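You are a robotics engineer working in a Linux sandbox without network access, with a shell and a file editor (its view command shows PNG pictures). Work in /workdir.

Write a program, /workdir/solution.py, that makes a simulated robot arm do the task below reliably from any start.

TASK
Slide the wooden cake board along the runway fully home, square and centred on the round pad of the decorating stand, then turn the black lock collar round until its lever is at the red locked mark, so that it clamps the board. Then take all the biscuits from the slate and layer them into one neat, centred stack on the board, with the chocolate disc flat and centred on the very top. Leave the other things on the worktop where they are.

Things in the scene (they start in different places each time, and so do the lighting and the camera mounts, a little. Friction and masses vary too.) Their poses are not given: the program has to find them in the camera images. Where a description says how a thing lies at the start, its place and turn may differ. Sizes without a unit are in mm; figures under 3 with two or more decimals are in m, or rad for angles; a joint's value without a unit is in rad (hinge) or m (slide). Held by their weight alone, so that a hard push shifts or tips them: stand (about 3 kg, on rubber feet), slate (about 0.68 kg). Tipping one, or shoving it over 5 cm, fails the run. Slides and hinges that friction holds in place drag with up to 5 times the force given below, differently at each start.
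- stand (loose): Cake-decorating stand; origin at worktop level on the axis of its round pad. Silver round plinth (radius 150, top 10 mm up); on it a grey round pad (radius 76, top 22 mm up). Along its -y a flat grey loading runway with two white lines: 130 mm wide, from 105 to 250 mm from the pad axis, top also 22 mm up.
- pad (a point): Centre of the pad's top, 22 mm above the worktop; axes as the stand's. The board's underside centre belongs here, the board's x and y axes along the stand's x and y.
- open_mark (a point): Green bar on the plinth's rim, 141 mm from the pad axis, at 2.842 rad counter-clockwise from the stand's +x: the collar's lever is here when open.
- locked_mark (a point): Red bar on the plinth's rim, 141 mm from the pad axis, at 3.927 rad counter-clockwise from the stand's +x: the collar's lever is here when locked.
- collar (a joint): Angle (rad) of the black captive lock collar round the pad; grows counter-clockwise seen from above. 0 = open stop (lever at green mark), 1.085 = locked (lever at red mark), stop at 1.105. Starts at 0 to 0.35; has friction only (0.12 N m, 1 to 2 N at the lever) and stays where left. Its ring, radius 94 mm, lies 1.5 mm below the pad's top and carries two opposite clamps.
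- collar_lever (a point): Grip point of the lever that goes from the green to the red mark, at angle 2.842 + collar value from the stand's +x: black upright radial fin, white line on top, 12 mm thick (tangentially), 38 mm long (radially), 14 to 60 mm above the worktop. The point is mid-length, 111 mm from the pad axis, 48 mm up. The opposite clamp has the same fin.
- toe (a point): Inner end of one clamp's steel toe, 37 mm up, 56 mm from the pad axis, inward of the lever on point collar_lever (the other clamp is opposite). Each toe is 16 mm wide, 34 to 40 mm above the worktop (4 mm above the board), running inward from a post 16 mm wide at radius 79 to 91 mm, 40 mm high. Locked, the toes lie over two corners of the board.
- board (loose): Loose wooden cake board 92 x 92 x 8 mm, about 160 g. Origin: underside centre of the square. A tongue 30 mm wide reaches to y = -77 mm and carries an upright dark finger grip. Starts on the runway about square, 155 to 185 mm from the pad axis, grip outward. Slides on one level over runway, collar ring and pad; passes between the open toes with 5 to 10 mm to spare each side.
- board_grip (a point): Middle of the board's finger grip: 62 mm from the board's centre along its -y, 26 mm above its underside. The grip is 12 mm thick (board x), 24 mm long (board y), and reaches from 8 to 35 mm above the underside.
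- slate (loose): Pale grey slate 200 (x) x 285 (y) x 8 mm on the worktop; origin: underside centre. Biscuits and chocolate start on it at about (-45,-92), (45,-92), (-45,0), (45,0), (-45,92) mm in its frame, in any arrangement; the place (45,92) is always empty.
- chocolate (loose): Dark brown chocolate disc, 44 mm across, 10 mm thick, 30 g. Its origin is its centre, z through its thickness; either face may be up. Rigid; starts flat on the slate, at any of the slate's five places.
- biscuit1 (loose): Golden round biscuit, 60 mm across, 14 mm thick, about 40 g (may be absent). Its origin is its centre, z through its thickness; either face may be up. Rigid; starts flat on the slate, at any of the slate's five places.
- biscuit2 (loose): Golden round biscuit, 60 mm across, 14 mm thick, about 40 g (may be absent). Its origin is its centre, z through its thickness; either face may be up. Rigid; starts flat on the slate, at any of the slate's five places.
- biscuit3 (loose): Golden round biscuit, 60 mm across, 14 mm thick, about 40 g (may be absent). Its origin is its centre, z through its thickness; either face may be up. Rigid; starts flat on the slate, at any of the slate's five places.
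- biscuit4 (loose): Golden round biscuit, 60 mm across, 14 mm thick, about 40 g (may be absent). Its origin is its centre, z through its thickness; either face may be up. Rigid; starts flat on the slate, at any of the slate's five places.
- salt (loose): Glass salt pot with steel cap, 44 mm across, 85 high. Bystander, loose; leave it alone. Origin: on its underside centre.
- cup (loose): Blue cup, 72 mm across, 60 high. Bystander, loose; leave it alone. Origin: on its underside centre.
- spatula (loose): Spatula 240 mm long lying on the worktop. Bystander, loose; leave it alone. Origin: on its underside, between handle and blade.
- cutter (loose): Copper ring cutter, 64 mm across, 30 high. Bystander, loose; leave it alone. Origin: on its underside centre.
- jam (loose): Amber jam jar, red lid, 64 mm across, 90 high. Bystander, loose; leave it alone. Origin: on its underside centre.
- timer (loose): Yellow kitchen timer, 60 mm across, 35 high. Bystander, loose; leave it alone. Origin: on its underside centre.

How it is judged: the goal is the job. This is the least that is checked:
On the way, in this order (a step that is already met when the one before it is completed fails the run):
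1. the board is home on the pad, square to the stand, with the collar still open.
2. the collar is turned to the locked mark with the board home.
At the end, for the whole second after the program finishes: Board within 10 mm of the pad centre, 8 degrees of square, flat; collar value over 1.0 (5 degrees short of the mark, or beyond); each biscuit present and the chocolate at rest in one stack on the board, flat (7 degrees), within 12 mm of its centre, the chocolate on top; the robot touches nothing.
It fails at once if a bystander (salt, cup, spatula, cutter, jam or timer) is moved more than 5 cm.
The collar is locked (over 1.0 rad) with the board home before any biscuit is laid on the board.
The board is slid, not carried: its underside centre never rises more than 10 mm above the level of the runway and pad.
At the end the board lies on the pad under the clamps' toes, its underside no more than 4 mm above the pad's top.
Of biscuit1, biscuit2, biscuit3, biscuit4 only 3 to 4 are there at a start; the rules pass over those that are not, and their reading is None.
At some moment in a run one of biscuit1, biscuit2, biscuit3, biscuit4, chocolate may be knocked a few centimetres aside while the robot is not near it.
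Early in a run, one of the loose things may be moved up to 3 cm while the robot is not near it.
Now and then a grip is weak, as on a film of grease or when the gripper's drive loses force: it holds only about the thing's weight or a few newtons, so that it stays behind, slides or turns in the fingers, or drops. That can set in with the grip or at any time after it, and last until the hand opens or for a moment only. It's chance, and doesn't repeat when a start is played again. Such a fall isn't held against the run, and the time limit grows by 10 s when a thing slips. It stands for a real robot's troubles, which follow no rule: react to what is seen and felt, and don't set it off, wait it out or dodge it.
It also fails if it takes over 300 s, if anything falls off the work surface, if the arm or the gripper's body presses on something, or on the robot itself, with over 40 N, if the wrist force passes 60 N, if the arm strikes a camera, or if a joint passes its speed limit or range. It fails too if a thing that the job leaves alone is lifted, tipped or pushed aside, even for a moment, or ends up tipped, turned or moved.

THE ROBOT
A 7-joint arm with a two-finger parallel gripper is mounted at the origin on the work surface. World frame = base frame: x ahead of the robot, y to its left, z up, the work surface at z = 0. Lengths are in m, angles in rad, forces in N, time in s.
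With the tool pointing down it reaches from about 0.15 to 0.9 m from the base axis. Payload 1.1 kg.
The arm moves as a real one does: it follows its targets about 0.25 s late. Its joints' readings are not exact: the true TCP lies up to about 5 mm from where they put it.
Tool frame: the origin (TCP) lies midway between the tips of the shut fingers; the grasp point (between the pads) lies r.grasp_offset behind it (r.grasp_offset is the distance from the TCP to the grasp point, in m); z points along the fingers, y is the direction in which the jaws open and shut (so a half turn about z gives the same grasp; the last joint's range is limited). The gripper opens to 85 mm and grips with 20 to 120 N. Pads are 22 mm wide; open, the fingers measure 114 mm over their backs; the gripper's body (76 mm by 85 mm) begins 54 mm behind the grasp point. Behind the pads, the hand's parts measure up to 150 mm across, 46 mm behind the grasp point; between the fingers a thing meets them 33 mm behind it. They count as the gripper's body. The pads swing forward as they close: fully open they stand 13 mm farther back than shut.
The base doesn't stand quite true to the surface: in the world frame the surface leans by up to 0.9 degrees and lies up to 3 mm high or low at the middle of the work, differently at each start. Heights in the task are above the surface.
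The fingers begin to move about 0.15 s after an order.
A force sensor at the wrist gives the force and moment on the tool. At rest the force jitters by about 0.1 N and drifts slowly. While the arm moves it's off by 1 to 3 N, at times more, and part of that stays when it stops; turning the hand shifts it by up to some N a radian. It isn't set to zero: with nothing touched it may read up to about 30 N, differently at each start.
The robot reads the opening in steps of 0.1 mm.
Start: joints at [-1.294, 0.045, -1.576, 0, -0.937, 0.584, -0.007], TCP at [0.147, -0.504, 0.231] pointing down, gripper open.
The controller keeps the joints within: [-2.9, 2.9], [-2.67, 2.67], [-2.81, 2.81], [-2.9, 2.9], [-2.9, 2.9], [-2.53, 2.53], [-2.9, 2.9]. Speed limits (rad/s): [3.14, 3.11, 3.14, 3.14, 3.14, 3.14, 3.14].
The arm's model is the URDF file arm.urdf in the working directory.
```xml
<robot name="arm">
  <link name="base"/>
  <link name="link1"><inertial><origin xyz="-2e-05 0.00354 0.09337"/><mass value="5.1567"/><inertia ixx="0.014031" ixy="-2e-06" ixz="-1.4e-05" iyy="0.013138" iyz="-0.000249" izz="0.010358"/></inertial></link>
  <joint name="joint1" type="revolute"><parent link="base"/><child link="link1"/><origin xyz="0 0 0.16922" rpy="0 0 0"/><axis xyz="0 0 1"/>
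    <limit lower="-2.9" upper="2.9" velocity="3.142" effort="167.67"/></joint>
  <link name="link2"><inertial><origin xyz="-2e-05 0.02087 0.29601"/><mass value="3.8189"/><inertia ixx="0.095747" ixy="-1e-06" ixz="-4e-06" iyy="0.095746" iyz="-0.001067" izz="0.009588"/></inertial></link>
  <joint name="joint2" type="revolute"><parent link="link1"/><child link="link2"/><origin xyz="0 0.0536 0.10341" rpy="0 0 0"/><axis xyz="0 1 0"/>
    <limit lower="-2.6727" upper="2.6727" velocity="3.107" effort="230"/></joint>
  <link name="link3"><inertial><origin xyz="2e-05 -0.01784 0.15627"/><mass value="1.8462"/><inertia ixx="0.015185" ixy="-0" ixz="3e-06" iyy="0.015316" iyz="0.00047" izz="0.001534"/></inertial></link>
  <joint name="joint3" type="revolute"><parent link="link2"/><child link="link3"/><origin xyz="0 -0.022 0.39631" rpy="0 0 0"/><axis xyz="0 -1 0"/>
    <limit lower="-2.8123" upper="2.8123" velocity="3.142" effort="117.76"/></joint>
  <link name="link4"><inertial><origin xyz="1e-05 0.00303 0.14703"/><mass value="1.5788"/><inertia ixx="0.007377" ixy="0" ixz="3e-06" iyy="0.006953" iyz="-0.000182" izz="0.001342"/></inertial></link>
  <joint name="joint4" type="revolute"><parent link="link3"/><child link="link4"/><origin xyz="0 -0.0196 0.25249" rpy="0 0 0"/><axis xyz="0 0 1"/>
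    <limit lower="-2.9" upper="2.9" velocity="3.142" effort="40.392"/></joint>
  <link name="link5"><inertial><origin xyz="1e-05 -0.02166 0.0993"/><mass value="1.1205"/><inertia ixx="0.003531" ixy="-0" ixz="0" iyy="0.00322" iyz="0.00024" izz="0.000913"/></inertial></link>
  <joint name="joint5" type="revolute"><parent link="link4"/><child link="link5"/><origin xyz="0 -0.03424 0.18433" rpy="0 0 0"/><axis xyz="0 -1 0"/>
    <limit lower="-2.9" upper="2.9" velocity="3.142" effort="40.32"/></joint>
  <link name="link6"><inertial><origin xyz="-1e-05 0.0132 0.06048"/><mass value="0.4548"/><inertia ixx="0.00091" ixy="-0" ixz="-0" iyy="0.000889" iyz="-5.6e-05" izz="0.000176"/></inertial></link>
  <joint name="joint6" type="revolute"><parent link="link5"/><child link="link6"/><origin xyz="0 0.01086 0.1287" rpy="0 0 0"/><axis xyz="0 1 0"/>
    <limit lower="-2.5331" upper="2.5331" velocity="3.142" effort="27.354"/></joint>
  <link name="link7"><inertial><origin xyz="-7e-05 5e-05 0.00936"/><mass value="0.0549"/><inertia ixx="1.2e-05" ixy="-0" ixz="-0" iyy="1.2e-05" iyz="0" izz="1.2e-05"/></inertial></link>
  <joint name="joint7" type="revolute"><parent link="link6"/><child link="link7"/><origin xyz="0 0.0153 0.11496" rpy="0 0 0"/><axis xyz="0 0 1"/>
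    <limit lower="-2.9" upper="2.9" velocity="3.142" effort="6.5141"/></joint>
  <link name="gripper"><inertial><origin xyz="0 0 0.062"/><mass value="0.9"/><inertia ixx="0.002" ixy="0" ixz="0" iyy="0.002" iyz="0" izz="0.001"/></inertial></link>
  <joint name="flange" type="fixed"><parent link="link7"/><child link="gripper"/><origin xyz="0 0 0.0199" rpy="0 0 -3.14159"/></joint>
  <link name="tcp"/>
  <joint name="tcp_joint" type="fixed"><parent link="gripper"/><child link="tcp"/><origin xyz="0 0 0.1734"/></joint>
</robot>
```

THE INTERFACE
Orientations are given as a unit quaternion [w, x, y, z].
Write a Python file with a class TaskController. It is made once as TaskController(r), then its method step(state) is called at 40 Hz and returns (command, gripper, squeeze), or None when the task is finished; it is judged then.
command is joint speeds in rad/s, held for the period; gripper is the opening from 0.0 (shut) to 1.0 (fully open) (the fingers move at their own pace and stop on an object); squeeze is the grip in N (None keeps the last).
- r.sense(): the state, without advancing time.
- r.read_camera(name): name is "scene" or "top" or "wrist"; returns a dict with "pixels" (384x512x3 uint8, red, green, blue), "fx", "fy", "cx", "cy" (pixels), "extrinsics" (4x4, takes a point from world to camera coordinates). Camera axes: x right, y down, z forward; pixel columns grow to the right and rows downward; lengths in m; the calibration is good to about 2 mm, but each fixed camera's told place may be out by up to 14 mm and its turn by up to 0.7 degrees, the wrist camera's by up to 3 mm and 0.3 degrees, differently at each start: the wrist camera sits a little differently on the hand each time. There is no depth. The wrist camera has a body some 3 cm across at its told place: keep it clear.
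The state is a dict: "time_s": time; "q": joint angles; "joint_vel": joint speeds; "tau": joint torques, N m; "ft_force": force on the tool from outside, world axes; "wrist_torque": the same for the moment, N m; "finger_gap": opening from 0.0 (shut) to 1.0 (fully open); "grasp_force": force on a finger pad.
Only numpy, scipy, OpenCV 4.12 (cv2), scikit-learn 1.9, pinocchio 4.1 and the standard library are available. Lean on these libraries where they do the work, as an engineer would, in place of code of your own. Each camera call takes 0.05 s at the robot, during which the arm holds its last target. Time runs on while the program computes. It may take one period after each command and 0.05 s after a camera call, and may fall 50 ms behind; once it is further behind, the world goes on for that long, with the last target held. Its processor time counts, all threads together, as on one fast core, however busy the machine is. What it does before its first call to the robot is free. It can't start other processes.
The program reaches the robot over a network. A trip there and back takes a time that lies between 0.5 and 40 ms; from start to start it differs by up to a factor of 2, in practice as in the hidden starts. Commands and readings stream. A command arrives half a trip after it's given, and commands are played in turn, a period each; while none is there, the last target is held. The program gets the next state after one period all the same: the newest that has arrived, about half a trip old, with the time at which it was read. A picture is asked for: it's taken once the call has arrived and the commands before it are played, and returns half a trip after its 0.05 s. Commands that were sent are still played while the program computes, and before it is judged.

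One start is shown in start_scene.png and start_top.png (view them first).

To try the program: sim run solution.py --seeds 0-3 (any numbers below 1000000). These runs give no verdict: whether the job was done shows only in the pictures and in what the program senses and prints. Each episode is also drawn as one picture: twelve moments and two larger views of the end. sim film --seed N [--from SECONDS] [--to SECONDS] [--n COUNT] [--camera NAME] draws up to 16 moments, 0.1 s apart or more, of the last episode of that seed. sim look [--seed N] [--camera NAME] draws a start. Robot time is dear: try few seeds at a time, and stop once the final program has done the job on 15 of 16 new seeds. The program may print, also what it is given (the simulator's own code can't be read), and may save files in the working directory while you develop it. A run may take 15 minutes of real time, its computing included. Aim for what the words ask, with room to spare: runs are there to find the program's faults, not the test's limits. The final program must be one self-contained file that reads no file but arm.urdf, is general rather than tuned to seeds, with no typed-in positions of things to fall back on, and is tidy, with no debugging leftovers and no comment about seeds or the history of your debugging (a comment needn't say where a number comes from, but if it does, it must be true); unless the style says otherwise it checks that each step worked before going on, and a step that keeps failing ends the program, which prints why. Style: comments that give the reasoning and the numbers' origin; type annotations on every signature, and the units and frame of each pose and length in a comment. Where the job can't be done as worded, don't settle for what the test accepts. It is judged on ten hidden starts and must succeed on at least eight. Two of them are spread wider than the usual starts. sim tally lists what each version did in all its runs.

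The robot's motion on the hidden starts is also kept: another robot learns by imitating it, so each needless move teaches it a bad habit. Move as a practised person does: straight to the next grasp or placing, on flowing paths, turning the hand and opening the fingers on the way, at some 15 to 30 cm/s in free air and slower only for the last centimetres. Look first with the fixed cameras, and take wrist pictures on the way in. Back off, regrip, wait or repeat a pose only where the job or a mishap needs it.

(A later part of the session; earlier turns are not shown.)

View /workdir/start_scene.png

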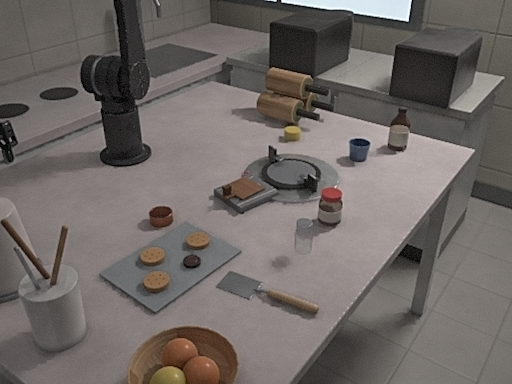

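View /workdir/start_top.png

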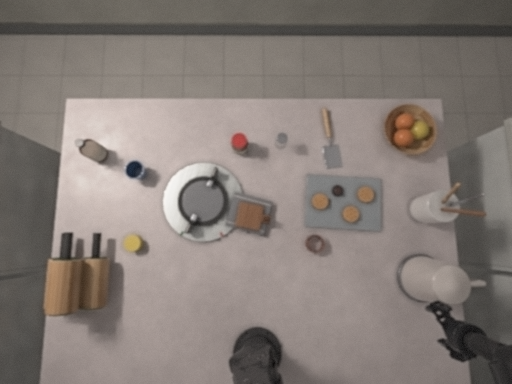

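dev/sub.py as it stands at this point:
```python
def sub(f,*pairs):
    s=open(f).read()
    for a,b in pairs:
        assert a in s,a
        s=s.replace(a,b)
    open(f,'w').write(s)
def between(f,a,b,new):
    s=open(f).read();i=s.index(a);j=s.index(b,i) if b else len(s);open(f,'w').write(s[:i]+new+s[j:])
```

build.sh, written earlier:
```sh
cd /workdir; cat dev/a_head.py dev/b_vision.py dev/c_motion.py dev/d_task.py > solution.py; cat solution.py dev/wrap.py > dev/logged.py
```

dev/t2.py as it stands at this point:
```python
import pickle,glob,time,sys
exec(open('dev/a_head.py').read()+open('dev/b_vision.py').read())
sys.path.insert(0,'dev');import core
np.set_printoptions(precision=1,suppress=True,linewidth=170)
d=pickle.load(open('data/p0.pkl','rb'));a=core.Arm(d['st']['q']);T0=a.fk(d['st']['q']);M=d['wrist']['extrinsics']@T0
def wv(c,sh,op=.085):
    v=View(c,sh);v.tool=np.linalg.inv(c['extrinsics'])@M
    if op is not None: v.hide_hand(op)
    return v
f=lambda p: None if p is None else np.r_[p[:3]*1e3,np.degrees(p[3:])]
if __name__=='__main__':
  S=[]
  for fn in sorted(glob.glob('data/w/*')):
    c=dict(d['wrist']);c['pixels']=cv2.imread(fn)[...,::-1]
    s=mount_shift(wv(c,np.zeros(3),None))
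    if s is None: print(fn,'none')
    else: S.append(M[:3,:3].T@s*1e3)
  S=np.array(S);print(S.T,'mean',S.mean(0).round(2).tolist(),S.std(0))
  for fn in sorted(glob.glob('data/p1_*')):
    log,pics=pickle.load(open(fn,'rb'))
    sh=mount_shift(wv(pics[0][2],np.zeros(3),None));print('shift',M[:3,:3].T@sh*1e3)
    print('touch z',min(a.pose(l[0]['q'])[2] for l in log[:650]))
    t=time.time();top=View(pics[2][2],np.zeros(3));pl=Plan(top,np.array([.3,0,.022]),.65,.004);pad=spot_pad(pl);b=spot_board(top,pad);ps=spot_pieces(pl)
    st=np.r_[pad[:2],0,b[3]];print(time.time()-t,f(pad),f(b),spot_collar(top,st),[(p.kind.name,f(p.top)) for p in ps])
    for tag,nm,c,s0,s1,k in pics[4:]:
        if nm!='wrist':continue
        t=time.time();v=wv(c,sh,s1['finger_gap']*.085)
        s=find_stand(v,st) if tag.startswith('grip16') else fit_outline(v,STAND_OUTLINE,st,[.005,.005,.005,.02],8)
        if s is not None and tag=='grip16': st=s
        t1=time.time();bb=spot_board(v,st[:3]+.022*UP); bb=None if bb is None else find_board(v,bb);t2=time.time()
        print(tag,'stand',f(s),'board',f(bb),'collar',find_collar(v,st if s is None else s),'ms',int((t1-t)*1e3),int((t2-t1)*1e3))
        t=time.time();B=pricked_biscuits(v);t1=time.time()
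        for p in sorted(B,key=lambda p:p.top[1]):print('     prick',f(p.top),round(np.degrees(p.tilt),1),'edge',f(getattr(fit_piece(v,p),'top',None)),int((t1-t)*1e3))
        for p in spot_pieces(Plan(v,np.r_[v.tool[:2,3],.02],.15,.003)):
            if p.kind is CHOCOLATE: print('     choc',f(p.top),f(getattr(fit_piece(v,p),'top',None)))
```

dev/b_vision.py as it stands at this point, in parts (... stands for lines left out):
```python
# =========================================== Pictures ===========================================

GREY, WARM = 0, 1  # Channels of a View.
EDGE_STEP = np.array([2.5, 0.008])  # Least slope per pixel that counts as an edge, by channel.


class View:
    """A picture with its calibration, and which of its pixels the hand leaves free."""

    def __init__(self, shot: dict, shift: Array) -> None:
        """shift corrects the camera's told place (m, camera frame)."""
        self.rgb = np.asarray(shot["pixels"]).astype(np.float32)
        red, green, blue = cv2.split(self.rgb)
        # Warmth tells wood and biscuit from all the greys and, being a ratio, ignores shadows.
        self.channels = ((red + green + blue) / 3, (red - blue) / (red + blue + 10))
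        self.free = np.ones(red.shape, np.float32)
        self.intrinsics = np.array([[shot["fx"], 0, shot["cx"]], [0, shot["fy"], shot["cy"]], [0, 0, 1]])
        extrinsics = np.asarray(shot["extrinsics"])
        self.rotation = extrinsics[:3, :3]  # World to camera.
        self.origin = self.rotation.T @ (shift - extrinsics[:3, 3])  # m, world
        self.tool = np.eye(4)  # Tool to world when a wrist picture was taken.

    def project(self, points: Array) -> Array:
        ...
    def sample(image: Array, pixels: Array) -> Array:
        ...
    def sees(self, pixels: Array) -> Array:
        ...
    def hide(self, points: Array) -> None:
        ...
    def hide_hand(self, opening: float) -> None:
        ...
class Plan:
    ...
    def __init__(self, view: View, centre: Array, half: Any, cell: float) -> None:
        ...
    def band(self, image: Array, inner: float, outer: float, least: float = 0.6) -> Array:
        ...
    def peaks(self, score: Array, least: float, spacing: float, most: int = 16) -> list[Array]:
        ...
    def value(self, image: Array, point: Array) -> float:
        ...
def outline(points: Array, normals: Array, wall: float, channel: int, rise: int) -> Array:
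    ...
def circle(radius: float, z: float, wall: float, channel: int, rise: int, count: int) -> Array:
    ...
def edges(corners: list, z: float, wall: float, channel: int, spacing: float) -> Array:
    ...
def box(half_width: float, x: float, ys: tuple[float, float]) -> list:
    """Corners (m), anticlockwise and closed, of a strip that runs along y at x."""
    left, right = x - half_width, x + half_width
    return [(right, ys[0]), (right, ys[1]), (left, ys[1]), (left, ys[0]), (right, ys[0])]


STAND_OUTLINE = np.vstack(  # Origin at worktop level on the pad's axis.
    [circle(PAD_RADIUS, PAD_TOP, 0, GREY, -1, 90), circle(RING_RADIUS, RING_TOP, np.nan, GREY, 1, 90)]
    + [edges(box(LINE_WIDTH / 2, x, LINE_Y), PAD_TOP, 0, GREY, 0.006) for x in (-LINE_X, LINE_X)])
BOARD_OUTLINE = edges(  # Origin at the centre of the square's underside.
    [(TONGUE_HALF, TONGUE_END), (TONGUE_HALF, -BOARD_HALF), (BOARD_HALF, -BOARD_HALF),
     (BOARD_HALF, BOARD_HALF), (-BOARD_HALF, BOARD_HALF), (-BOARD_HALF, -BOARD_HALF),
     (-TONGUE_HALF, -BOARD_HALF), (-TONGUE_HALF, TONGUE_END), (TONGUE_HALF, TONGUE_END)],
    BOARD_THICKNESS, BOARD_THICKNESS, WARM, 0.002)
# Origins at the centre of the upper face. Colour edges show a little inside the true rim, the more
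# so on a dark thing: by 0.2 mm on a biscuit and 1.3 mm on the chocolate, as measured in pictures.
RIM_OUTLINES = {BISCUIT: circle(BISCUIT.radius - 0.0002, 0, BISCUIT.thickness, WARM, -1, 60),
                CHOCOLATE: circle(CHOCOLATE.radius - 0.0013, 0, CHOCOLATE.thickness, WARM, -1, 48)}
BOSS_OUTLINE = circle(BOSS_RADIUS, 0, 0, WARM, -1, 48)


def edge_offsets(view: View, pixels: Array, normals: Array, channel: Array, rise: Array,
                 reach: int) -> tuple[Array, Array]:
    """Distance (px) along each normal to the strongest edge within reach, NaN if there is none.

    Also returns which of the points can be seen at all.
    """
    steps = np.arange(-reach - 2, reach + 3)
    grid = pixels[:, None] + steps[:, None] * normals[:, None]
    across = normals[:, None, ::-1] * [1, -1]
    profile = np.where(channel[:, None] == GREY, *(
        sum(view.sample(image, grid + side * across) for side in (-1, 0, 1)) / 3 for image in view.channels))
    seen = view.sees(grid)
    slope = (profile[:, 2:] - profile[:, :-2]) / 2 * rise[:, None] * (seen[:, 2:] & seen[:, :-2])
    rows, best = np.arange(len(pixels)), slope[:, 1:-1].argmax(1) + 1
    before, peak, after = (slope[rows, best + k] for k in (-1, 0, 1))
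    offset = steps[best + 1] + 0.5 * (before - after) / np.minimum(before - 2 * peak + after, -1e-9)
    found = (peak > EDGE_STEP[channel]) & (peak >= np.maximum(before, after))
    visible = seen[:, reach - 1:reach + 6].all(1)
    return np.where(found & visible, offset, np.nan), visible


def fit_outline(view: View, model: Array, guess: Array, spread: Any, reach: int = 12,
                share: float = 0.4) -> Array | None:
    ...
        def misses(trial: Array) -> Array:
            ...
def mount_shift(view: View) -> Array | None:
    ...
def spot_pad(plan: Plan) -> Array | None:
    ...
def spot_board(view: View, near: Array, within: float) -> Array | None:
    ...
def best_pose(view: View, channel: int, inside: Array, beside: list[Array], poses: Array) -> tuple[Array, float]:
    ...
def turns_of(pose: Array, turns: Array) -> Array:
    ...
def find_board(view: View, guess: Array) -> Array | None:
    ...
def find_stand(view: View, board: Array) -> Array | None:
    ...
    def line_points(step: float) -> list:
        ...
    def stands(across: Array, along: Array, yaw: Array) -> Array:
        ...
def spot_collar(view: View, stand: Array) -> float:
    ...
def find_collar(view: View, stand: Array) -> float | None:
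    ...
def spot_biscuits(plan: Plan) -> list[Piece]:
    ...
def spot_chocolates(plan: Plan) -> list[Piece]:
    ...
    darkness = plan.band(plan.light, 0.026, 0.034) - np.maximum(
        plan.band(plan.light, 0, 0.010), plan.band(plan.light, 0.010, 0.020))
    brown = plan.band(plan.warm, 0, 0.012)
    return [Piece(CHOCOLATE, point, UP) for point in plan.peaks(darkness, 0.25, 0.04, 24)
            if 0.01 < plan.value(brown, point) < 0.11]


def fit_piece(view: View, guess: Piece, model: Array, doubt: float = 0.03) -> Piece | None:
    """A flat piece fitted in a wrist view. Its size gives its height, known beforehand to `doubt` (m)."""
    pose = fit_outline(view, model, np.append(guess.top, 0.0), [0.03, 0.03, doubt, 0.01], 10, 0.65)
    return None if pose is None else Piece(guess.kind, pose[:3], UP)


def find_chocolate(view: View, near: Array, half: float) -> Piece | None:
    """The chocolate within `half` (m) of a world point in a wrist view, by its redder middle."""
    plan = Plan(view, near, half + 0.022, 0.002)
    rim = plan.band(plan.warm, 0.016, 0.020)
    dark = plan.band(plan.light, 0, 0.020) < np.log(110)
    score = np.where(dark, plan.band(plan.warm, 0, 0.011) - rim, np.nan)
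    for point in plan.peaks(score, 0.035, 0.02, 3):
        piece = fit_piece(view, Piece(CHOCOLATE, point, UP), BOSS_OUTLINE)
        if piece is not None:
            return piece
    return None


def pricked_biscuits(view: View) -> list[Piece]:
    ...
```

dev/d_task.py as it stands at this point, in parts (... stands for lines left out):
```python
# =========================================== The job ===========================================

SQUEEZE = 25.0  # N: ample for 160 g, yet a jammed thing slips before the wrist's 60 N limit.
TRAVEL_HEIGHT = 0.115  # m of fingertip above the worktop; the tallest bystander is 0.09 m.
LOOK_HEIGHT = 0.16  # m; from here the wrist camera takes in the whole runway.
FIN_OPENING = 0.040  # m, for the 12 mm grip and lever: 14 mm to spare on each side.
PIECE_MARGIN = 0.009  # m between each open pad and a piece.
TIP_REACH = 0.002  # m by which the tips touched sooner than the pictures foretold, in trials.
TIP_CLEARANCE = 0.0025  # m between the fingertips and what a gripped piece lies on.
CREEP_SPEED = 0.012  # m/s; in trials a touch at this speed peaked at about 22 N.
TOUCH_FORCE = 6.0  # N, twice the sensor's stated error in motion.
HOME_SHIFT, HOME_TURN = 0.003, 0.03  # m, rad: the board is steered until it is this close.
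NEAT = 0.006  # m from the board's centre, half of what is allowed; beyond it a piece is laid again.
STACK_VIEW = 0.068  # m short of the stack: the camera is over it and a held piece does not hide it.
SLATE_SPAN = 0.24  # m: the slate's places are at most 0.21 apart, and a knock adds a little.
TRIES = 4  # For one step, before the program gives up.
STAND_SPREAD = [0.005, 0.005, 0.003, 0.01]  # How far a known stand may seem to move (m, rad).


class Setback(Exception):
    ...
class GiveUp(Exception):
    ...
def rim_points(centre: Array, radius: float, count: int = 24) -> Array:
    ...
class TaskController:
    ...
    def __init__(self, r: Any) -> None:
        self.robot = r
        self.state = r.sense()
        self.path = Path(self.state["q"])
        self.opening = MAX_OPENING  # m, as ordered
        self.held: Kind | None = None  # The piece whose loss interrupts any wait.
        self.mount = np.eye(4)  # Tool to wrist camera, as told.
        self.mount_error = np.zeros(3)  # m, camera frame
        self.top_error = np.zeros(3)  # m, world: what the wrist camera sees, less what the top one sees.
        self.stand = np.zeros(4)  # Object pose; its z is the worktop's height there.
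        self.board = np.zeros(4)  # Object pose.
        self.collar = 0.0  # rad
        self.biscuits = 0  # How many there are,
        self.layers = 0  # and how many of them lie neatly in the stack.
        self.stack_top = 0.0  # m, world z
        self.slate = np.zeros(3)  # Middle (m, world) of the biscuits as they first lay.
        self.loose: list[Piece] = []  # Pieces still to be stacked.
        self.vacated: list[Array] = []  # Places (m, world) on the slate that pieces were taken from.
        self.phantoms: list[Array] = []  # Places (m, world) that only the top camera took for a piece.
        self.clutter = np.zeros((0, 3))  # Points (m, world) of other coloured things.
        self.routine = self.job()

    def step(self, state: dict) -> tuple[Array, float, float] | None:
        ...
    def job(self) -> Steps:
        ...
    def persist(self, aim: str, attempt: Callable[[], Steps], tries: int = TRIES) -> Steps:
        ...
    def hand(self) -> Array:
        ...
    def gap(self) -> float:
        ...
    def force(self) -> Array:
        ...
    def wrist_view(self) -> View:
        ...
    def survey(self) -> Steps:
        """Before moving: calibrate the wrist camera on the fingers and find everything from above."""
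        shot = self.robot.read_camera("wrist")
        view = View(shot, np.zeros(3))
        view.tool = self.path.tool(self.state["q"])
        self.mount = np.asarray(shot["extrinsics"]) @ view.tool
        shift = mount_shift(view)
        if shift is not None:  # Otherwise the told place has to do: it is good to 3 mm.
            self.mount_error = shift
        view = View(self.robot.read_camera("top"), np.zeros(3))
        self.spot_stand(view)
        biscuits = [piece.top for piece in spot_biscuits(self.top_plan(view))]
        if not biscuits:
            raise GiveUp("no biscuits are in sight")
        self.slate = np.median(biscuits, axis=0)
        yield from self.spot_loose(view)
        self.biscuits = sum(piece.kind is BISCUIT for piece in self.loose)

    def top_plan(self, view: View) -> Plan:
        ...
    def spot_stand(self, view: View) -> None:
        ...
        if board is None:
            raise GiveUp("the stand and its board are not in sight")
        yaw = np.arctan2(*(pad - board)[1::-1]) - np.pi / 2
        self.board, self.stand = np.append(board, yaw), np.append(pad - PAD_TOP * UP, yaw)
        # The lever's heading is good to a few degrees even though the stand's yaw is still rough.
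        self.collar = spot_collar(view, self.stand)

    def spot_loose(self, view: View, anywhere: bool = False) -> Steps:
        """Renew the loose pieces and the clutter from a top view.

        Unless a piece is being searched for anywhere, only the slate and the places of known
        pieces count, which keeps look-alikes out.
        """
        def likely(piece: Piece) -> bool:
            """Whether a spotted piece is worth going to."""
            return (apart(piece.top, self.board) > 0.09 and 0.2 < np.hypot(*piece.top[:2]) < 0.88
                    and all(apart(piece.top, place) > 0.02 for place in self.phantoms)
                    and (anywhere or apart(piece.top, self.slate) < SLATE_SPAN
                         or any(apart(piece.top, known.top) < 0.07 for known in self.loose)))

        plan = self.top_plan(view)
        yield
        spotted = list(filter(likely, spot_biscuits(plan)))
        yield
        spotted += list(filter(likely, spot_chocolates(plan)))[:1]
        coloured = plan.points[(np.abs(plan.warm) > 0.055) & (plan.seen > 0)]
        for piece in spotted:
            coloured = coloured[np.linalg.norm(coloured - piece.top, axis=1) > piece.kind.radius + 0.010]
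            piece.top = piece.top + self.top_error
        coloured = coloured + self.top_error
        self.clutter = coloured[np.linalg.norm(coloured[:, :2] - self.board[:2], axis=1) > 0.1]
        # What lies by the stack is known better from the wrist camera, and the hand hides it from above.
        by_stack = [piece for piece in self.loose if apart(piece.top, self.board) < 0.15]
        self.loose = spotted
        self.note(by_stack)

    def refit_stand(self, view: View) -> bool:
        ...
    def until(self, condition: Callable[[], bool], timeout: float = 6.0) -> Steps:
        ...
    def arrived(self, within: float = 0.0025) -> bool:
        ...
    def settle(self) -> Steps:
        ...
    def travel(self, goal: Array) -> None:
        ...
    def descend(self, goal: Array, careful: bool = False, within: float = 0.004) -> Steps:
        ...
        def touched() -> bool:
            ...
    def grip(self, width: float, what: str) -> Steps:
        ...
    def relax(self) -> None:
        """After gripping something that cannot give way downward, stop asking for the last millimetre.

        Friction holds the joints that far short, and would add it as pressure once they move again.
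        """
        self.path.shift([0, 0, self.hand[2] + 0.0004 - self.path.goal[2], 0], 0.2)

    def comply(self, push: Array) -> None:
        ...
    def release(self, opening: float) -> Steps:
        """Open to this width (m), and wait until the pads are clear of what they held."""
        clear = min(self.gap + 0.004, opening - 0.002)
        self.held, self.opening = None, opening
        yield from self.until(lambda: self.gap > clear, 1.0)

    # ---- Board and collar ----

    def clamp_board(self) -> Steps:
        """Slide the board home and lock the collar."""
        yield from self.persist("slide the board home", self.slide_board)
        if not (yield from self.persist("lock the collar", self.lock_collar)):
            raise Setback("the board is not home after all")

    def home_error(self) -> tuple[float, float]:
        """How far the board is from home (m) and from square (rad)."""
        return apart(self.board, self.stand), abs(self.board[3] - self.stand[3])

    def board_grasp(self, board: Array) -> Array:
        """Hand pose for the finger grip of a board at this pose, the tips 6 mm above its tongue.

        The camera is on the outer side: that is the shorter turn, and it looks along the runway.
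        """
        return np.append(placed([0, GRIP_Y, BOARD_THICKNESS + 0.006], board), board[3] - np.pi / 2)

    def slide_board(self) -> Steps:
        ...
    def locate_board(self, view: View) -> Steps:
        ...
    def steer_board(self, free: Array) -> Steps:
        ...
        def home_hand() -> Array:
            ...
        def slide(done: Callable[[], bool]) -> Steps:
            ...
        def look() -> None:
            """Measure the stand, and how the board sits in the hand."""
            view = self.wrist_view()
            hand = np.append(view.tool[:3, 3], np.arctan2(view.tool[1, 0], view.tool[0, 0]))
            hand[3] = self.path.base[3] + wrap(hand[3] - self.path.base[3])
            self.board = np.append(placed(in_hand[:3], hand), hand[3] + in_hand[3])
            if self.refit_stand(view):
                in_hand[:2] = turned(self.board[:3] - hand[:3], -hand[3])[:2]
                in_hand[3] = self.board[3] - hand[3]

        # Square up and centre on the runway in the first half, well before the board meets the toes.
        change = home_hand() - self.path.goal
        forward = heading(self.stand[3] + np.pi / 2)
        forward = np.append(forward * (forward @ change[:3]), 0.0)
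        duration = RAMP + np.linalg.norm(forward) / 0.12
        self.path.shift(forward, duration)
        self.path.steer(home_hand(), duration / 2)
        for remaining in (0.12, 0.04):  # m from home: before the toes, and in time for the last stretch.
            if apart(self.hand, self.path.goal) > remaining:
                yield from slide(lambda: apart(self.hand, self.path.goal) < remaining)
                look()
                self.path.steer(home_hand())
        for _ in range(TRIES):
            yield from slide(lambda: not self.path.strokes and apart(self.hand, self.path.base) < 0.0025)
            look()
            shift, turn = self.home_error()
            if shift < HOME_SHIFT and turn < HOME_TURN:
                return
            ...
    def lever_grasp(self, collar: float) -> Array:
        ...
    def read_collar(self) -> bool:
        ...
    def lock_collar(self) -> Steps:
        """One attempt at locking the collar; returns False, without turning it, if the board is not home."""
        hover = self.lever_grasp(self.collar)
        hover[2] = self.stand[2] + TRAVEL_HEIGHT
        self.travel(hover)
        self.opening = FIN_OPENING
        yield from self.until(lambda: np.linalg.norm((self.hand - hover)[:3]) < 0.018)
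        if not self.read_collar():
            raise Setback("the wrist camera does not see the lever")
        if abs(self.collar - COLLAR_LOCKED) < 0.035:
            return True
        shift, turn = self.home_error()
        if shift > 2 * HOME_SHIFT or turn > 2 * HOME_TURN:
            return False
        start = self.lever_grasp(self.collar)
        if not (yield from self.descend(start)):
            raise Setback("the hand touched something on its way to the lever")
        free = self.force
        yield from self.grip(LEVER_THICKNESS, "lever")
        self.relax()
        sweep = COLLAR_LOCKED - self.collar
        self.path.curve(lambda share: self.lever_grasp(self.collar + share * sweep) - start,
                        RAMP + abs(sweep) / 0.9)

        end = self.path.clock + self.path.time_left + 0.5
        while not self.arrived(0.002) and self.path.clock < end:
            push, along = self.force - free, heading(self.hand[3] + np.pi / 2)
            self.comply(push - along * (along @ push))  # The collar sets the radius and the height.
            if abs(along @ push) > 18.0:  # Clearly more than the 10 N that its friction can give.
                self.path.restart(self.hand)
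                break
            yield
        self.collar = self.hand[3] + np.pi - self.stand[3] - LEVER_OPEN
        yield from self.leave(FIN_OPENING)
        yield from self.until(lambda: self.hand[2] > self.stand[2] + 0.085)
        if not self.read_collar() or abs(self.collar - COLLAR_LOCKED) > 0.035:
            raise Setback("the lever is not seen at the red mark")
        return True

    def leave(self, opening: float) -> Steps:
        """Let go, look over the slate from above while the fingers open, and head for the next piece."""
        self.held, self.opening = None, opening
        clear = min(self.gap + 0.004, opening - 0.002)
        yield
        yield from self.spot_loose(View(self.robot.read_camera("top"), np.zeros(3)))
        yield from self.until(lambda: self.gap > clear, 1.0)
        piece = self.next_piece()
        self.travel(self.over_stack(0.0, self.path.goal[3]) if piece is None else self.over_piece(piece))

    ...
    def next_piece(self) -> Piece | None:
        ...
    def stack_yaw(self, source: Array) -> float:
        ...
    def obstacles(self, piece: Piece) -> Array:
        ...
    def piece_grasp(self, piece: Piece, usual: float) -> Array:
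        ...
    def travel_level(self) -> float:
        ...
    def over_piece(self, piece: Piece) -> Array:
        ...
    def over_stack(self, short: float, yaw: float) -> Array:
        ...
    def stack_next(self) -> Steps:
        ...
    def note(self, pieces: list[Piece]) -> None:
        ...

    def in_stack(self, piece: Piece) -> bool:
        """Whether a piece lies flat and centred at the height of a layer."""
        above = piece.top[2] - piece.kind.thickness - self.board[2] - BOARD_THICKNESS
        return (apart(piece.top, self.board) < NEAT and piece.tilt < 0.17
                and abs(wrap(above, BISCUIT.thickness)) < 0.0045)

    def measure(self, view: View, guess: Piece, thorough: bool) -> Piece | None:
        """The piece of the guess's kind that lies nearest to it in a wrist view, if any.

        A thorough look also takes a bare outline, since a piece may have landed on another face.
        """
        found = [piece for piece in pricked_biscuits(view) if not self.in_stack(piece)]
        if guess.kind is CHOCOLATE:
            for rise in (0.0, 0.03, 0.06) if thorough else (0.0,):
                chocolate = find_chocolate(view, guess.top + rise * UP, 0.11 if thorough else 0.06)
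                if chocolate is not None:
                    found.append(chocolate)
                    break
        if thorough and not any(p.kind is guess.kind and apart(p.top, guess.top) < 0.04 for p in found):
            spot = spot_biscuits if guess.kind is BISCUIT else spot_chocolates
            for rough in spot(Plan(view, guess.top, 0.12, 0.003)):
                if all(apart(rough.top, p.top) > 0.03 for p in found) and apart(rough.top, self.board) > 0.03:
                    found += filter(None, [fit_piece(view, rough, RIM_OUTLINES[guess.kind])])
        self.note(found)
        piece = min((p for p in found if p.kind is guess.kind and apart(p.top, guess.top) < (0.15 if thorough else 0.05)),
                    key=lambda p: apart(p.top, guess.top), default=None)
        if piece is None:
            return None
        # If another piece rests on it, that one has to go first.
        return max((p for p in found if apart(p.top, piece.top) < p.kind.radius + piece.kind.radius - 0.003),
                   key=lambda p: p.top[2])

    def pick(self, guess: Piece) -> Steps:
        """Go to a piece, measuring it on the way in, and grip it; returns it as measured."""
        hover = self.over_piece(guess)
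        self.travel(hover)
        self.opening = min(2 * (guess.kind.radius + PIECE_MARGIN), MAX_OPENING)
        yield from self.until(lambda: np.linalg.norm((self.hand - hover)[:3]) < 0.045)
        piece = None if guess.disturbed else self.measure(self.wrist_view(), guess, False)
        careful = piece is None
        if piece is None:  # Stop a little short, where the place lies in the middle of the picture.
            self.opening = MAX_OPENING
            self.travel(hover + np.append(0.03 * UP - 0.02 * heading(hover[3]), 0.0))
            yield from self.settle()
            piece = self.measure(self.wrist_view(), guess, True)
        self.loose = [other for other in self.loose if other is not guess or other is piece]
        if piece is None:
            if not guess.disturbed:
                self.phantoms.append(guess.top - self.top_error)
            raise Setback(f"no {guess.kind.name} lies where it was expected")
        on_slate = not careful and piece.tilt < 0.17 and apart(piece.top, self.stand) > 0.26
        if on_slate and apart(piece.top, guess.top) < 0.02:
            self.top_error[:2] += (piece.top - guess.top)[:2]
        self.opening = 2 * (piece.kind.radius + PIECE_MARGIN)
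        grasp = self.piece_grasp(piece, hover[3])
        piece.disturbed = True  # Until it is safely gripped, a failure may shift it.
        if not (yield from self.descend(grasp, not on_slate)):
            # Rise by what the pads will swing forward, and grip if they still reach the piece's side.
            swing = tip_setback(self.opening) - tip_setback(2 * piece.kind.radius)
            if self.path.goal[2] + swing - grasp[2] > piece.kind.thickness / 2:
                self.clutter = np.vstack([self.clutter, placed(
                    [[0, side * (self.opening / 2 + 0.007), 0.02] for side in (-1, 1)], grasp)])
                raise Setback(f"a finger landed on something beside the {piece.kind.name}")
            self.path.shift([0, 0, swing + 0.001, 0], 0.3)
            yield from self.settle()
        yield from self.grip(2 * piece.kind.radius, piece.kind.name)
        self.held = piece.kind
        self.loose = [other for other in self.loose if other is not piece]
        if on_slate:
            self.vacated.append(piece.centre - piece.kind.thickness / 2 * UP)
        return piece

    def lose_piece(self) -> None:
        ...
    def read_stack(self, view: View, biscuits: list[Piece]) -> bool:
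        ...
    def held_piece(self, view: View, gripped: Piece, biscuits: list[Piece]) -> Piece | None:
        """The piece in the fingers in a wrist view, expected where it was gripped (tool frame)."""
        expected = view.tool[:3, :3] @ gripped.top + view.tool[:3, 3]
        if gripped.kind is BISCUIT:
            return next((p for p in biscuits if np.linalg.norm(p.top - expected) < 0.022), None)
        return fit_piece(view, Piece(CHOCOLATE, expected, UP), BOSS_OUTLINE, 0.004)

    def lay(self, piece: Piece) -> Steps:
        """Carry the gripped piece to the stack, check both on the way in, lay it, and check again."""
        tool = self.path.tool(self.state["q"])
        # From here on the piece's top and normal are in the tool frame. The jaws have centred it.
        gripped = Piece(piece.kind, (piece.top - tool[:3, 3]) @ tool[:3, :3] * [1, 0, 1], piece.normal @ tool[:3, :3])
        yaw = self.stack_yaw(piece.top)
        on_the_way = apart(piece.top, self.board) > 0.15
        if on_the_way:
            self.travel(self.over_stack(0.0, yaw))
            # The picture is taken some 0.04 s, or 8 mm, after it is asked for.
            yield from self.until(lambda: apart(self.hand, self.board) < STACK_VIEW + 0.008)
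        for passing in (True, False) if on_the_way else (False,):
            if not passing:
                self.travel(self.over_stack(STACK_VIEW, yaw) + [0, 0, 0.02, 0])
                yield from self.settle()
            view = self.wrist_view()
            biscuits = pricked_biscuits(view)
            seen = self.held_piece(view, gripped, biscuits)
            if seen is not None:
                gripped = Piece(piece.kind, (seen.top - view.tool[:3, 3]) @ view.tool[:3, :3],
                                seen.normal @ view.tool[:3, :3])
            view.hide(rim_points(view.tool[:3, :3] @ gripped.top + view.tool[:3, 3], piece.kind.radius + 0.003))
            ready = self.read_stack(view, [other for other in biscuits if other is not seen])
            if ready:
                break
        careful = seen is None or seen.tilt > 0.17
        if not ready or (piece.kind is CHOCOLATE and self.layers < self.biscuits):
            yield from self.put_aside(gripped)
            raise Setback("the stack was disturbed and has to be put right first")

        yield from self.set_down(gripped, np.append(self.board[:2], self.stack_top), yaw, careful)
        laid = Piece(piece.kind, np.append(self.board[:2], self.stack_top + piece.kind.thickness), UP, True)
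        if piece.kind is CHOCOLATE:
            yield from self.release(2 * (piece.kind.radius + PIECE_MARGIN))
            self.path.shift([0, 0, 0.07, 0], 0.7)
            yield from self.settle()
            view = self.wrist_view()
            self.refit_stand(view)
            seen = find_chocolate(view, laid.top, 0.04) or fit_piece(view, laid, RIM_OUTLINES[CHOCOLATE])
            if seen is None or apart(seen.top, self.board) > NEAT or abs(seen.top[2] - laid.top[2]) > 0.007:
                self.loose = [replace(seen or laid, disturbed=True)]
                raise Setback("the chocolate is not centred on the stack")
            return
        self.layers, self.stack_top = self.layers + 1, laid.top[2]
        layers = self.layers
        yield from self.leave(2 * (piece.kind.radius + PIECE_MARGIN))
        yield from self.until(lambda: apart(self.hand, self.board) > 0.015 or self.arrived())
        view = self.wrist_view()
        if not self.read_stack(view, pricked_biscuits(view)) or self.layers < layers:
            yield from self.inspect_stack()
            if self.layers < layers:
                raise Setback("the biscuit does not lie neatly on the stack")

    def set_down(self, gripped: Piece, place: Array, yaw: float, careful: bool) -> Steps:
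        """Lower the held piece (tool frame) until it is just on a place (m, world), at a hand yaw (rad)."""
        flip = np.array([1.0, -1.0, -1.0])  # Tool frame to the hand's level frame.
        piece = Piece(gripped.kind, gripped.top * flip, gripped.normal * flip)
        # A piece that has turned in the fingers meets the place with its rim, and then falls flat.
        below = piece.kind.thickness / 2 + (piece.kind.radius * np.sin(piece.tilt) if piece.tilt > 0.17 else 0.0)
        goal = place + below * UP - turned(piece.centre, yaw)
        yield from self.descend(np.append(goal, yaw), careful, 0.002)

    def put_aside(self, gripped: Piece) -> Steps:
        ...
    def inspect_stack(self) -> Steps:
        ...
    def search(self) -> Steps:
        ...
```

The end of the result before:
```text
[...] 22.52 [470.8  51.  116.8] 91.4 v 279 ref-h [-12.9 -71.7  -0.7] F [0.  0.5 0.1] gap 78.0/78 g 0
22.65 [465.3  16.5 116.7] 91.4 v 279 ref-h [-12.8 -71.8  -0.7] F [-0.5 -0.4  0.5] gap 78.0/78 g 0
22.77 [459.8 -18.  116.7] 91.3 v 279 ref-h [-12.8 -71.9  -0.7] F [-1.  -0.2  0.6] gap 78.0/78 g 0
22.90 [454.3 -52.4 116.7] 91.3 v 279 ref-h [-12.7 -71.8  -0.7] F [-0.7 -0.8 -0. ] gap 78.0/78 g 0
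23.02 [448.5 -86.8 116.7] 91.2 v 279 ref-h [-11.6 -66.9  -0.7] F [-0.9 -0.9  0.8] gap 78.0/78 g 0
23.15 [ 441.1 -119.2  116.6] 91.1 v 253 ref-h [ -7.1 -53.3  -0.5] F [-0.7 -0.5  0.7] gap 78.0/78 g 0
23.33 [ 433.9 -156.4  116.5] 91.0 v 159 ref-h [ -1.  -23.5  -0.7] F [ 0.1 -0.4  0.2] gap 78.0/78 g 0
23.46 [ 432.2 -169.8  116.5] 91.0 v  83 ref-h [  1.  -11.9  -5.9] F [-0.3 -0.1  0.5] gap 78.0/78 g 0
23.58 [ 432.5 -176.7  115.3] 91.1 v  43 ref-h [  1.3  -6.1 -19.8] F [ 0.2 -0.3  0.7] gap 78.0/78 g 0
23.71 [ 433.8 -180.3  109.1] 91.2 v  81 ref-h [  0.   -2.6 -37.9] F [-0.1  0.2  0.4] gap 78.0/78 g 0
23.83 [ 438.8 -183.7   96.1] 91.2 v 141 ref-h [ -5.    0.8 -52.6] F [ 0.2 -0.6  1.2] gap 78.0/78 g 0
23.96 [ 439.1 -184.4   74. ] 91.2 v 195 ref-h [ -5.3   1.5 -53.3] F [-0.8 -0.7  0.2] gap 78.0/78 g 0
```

```bash
cd /workdir; python3 - <<'E'
import sys;sys.path.insert(0,'dev')
from sub import *
V='dev/b_vision.py';T='dev/d_task.py'
between(V,'# Origins at the centre of the upper face.','def edge_offsets','''# A piece's outlines, best first, with their origin at the centre of its upper face. The rims are
# rounded, so they show 0.2 and 0.6 mm inside the stated sizes, as measured in pictures. The
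# chocolate's middle is noisy in dim light, and serves where its rim is lost on a dark ground.
PIECE_OUTLINES = {
    BISCUIT: [circle(BISCUIT.radius - 0.0002, 0, BISCUIT.thickness - 0.001, WARM, -1, 60)],
    CHOCOLATE: [circle(CHOCOLATE.radius - 0.0006, 0, CHOCOLATE.thickness - 0.001, GREY, 1, 48),
                circle(BOSS_RADIUS, 0, 0, WARM, -1, 48)]}


''')
between(V,'def fit_piece','def find_chocolate','''def fit_piece(view: View, guess: Piece, doubt: float = 0.015) -> Piece | None:
    """A flat piece fitted in a wrist view. Its size gives its height, known beforehand to `doubt` (m)."""
    for model in PIECE_OUTLINES[guess.kind]:
        pose = fit_outline(view, model, np.append(guess.top, 0.0), [0.01, 0.01, doubt, 0.01], 8, 0.55)
        if pose is not None and abs(pose[2] - guess.top[2]) < 0.025:
            return Piece(guess.kind, pose[:3], UP)
    return None


''')
sub(V,("UP), BOSS_OUTLINE)","UP))"),
("""        self.channels = ((red + green + blue) / 3, (red - blue) / (red + blue + 10))""",
"""        self.channels = ((red + green + blue) / 3, cv2.blur(red - blue, (3, 3)) / cv2.blur(red + blue + 10, (3, 3)))"""),
("[2.5, 0.008]","[2.5, 0.007]"))
sub(T,("rough, RIM_OUTLINES[guess.kind])","rough)"),("BOSS_OUTLINE, 0.004)","0.003)"),("laid, RIM_OUTLINES[CHOCOLATE])","laid)"),
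("""        self.note(found)
        piece = min""","""        # Nothing can lie below the worktop or above the finished stack.
        found = [piece for piece in found if -0.005 < piece.top[2] - self.stand[2] < 0.11]
        self.note(found)
        piece = min"""),
("""                if chocolate is not None:
                    found.append(chocolate)
""","""                if chocolate is not None:
                    found.append(chocolate if thorough else self.on_slate_level(view, chocolate))
"""),
("""    def measure(self""","""    def on_slate_level(self, view: View, chocolate: Piece) -> Piece:
        \"\"\"The chocolate refitted at the slate's height, or marked as disturbed if it seems to lie lower.

        Its size gives its height to 3 mm; the biscuits that lay round it gave the slate's to 1 mm.
        \"\"\"
        if self.vacated:
            middle = np.mean(self.vacated, axis=0)
            offsets = np.array(self.vacated) - middle
            # A plane through those places, kept level in any direction that they do not span.
            slope = np.linalg.solve(offsets[:, :2].T @ offsets[:, :2] + 0.04 ** 2 * np.eye(2),
                                    offsets[:, :2].T @ offsets[:, 2])
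            top = middle[2] + slope @ (chocolate.top - middle)[:2] + CHOCOLATE.thickness
            if abs(chocolate.top[2] - top) < 0.0045:
                return fit_piece(view, Piece(CHOCOLATE, np.append(chocolate.top[:2], top), UP), 1e-4) or chocolate
        return replace(chocolate, disturbed=True)

    def measure(self"""),
("on_slate = not careful and piece.tilt","on_slate = not (careful or piece.disturbed) and piece.tilt"),
("""        piece.disturbed = True  #""","""        if not on_slate:  # A creeping hand may as well feel for the ground: too high a grip would fail.
            grasp[2] -= 0.0015
        piece.disturbed = True  #"""),
("""        self.slate = np.median(biscuits, axis=0)
""","""        self.slate = np.median(biscuits, axis=0)
        self.lookalikes = [piece.top for piece in spot_biscuits(plan) + spot_chocolates(plan)
                           if apart(piece.top, self.slate) > SLATE_SPAN]
"""),
("""        biscuits = [piece.top for piece in spot_biscuits(self.top_plan(view))]
""","""        plan = self.top_plan(view)
        biscuits = [piece.top for piece in spot_biscuits(plan)]
"""),
("""        self.phantoms: list[Array] = []  # Places (m, world) that only the top camera took for a piece.
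""","""        # Places (m, as the top camera has them) of other things that look like pieces from above:
        self.lookalikes: list[Array] = []  # those away from the slate at the start,
        self.phantoms: list[Array] = []  # and those where the wrist camera then found none.
"""),
("""            return (apart(piece.top, self.board) > 0.09 and 0.2 < np.hypot(*piece.top[:2]) < 0.88
                    and all(apart(piece.top, place) > 0.02 for place in self.phantoms)
                    and (anywhere or apart(piece.top, self.slate) < SLATE_SPAN
""","""            route = np.linspace(self.slate, self.board[:3], 20)
            return (apart(piece.top, self.board) > 0.09
                    and all(apart(piece.top, place) > 0.025 for place in self.lookalikes + self.phantoms)
                    and (apart(piece.top, self.slate) < SLATE_SPAN
                         or (searching and min(apart(piece.top, place) for place in route) < 0.2)
"""),
("anywhere: bool = False","searching: bool = False"),
("""        Unless a piece is being searched for anywhere, only the slate and the places of known
        pieces count, which keeps look-alikes out.""","""        Only the slate and the places of known pieces count, and in a search also a strip along
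        the way to the stand. That keeps the hand away from look-alikes among the tall things."""),
("""            self.comply(push - along * (along @ push))  # The collar sets the radius and the height.
""","""            across = push - along * (along @ push)  # The collar sets the radius and the height.
            self.comply(across - np.clip(across, -4.0, 4.0))  # Less than this the joints' friction hides.
"""),
("self.hand[2] + 0.0004","self.hand[2] + 0.0002"),
("""        clear = min(self.gap + 0.004, opening - 0.002)
        yield
""","""        yield
"""),
("""        yield from self.until(lambda: self.gap > clear, 1.0)
        piece = self.next_piece()
""","""        # The fingers answer sooner than the arm, so they are clear by the time it starts to rise.
        piece = self.next_piece()
"""),
("STACK_VIEW = 0.068","STACK_VIEW = 0.060"),
("goal = place + below * UP - turned","goal = place + (below - SHORTFALL) * UP - turned"),
("CREEP_SPEED = ","SHORTFALL = 0.001  # m by which joint friction left the hand above its target, in trials.\nCREEP_SPEED = "),
("SQUEEZE = 25.0","SQUEEZE = 22.0"),
("""                in_hand[:2] = turned(self.board[:3] - hand[:3], -hand[3])[:2]
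                in_hand[3] = self.board[3] - hand[3]
""","""                seen = np.append(turned(self.board[:3] - hand[:3], -hand[3]), self.board[3] - hand[3])
                # So little of the board shows that the jaws are trusted for its turn, up to 0.04 rad.
                axes = [0] if abs(seen[3] - np.pi / 2) < 0.04 else [0, 1, 3]
                in_hand[:] = [0.0, 0.0, 0.0, np.pi / 2]
                in_hand[axes] = seen[axes]
"""),
("""            shift, turn = self.home_error()
            if shift < HOME_SHIFT and turn < HOME_TURN:
                return
""","""            error = home_hand() - self.path.goal
            if np.hypot(*error[:2]) < HOME_SHIFT and abs(error[3]) < HOME_TURN:
                return
"""),
("HOME_SHIFT, HOME_TURN = 0.003, 0.03  # m, rad: the board is steered until it is this close.","HOME_SHIFT, HOME_TURN = 0.002, 0.02  # m, rad: the board is steered until it is this close."),
("""        shift, turn = self.home_error()
        if shift > 2 * HOME_SHIFT or turn > 2 * HOME_TURN:
""","""        if apart(self.board, self.stand) > 0.005 or abs(self.board[3] - self.stand[3]) > 0.07:  # Half the allowance.
"""),
)
between(T,'    def home_error','    def board_grasp','')
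E
sh dev/build.sh; sim run dev/logged.py --seeds 0-3
```

```text
seed 0: ran (82.53 s, 0.14 s of it while the program computed)
  peaks (forces smoothed over 0.04 s; joint_speed as a share of its limit): {'wrist_N': 13.88, 'joint_speed': 0.43}
  printed:
    47.9 s: the chocolate is not centred on the stack
    49.4 s: no chocolate lies where it was expected
    53.1 s: a piece is missing
    58.7 s: a piece is missing
    64.3 s: a piece is missing
    69.9 s: a piece is missing
    75.5 s: a piece is missing
    81.2 s: a piece is missing
    Stopped: could not stack the next piece in 8 tries
    log e3747efc
seed 1: ran (99.29 s, 0.12 s of it while the program computed)
  peaks (forces smoothed over 0.04 s; joint_speed as a share of its limit): {'wrist_N': 15.83, 'joint_speed': 0.42}
  printed:
    25.2 s: the biscuit slipped out of the fingers
    59.4 s: the stack was disturbed and has to be put right first
    72.5 s: the stack was disturbed and has to be put right first
    Done: board clamped, 3 biscuits and the chocolate stacked.
    log 6aa26a37
seed 2: ran (63.52 s, 0.08 s of it while the program computed)
  peaks (forces smoothed over 0.04 s; joint_speed as a share of its limit): {'wrist_N': 14.98, 'joint_speed': 0.43}
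  printed:
    24.8 s: the biscuit slipped out of the fingers
    29.3 s: the biscuit slipped out of the fingers
    Done: board clamped, 4 biscuits and the chocolate stacked.
    log 5f407b2b
seed 3: ran (52.93 s, 0.13 s of it while the program computed)
  peaks (forces smoothed over 0.04 s; joint_speed as a share of its limit): {'wrist_N': 18.97, 'joint_speed': 0.44}
  printed:
    39.4 s: no chocolate lies where it was expected
    Done: board clamped, 3 biscuits and the chocolate stacked.
    log 0f6dcae0
seed 0 drawn, picture: /workdir/pics/film_9_0.png
seed 1 drawn, picture: /workdir/pics/film_9_1.png
seed 2 drawn, picture: /workdir/pics/film_9_2.png
seed 3 drawn, picture: /workdir/pics/film_9_3.png
4 run
```

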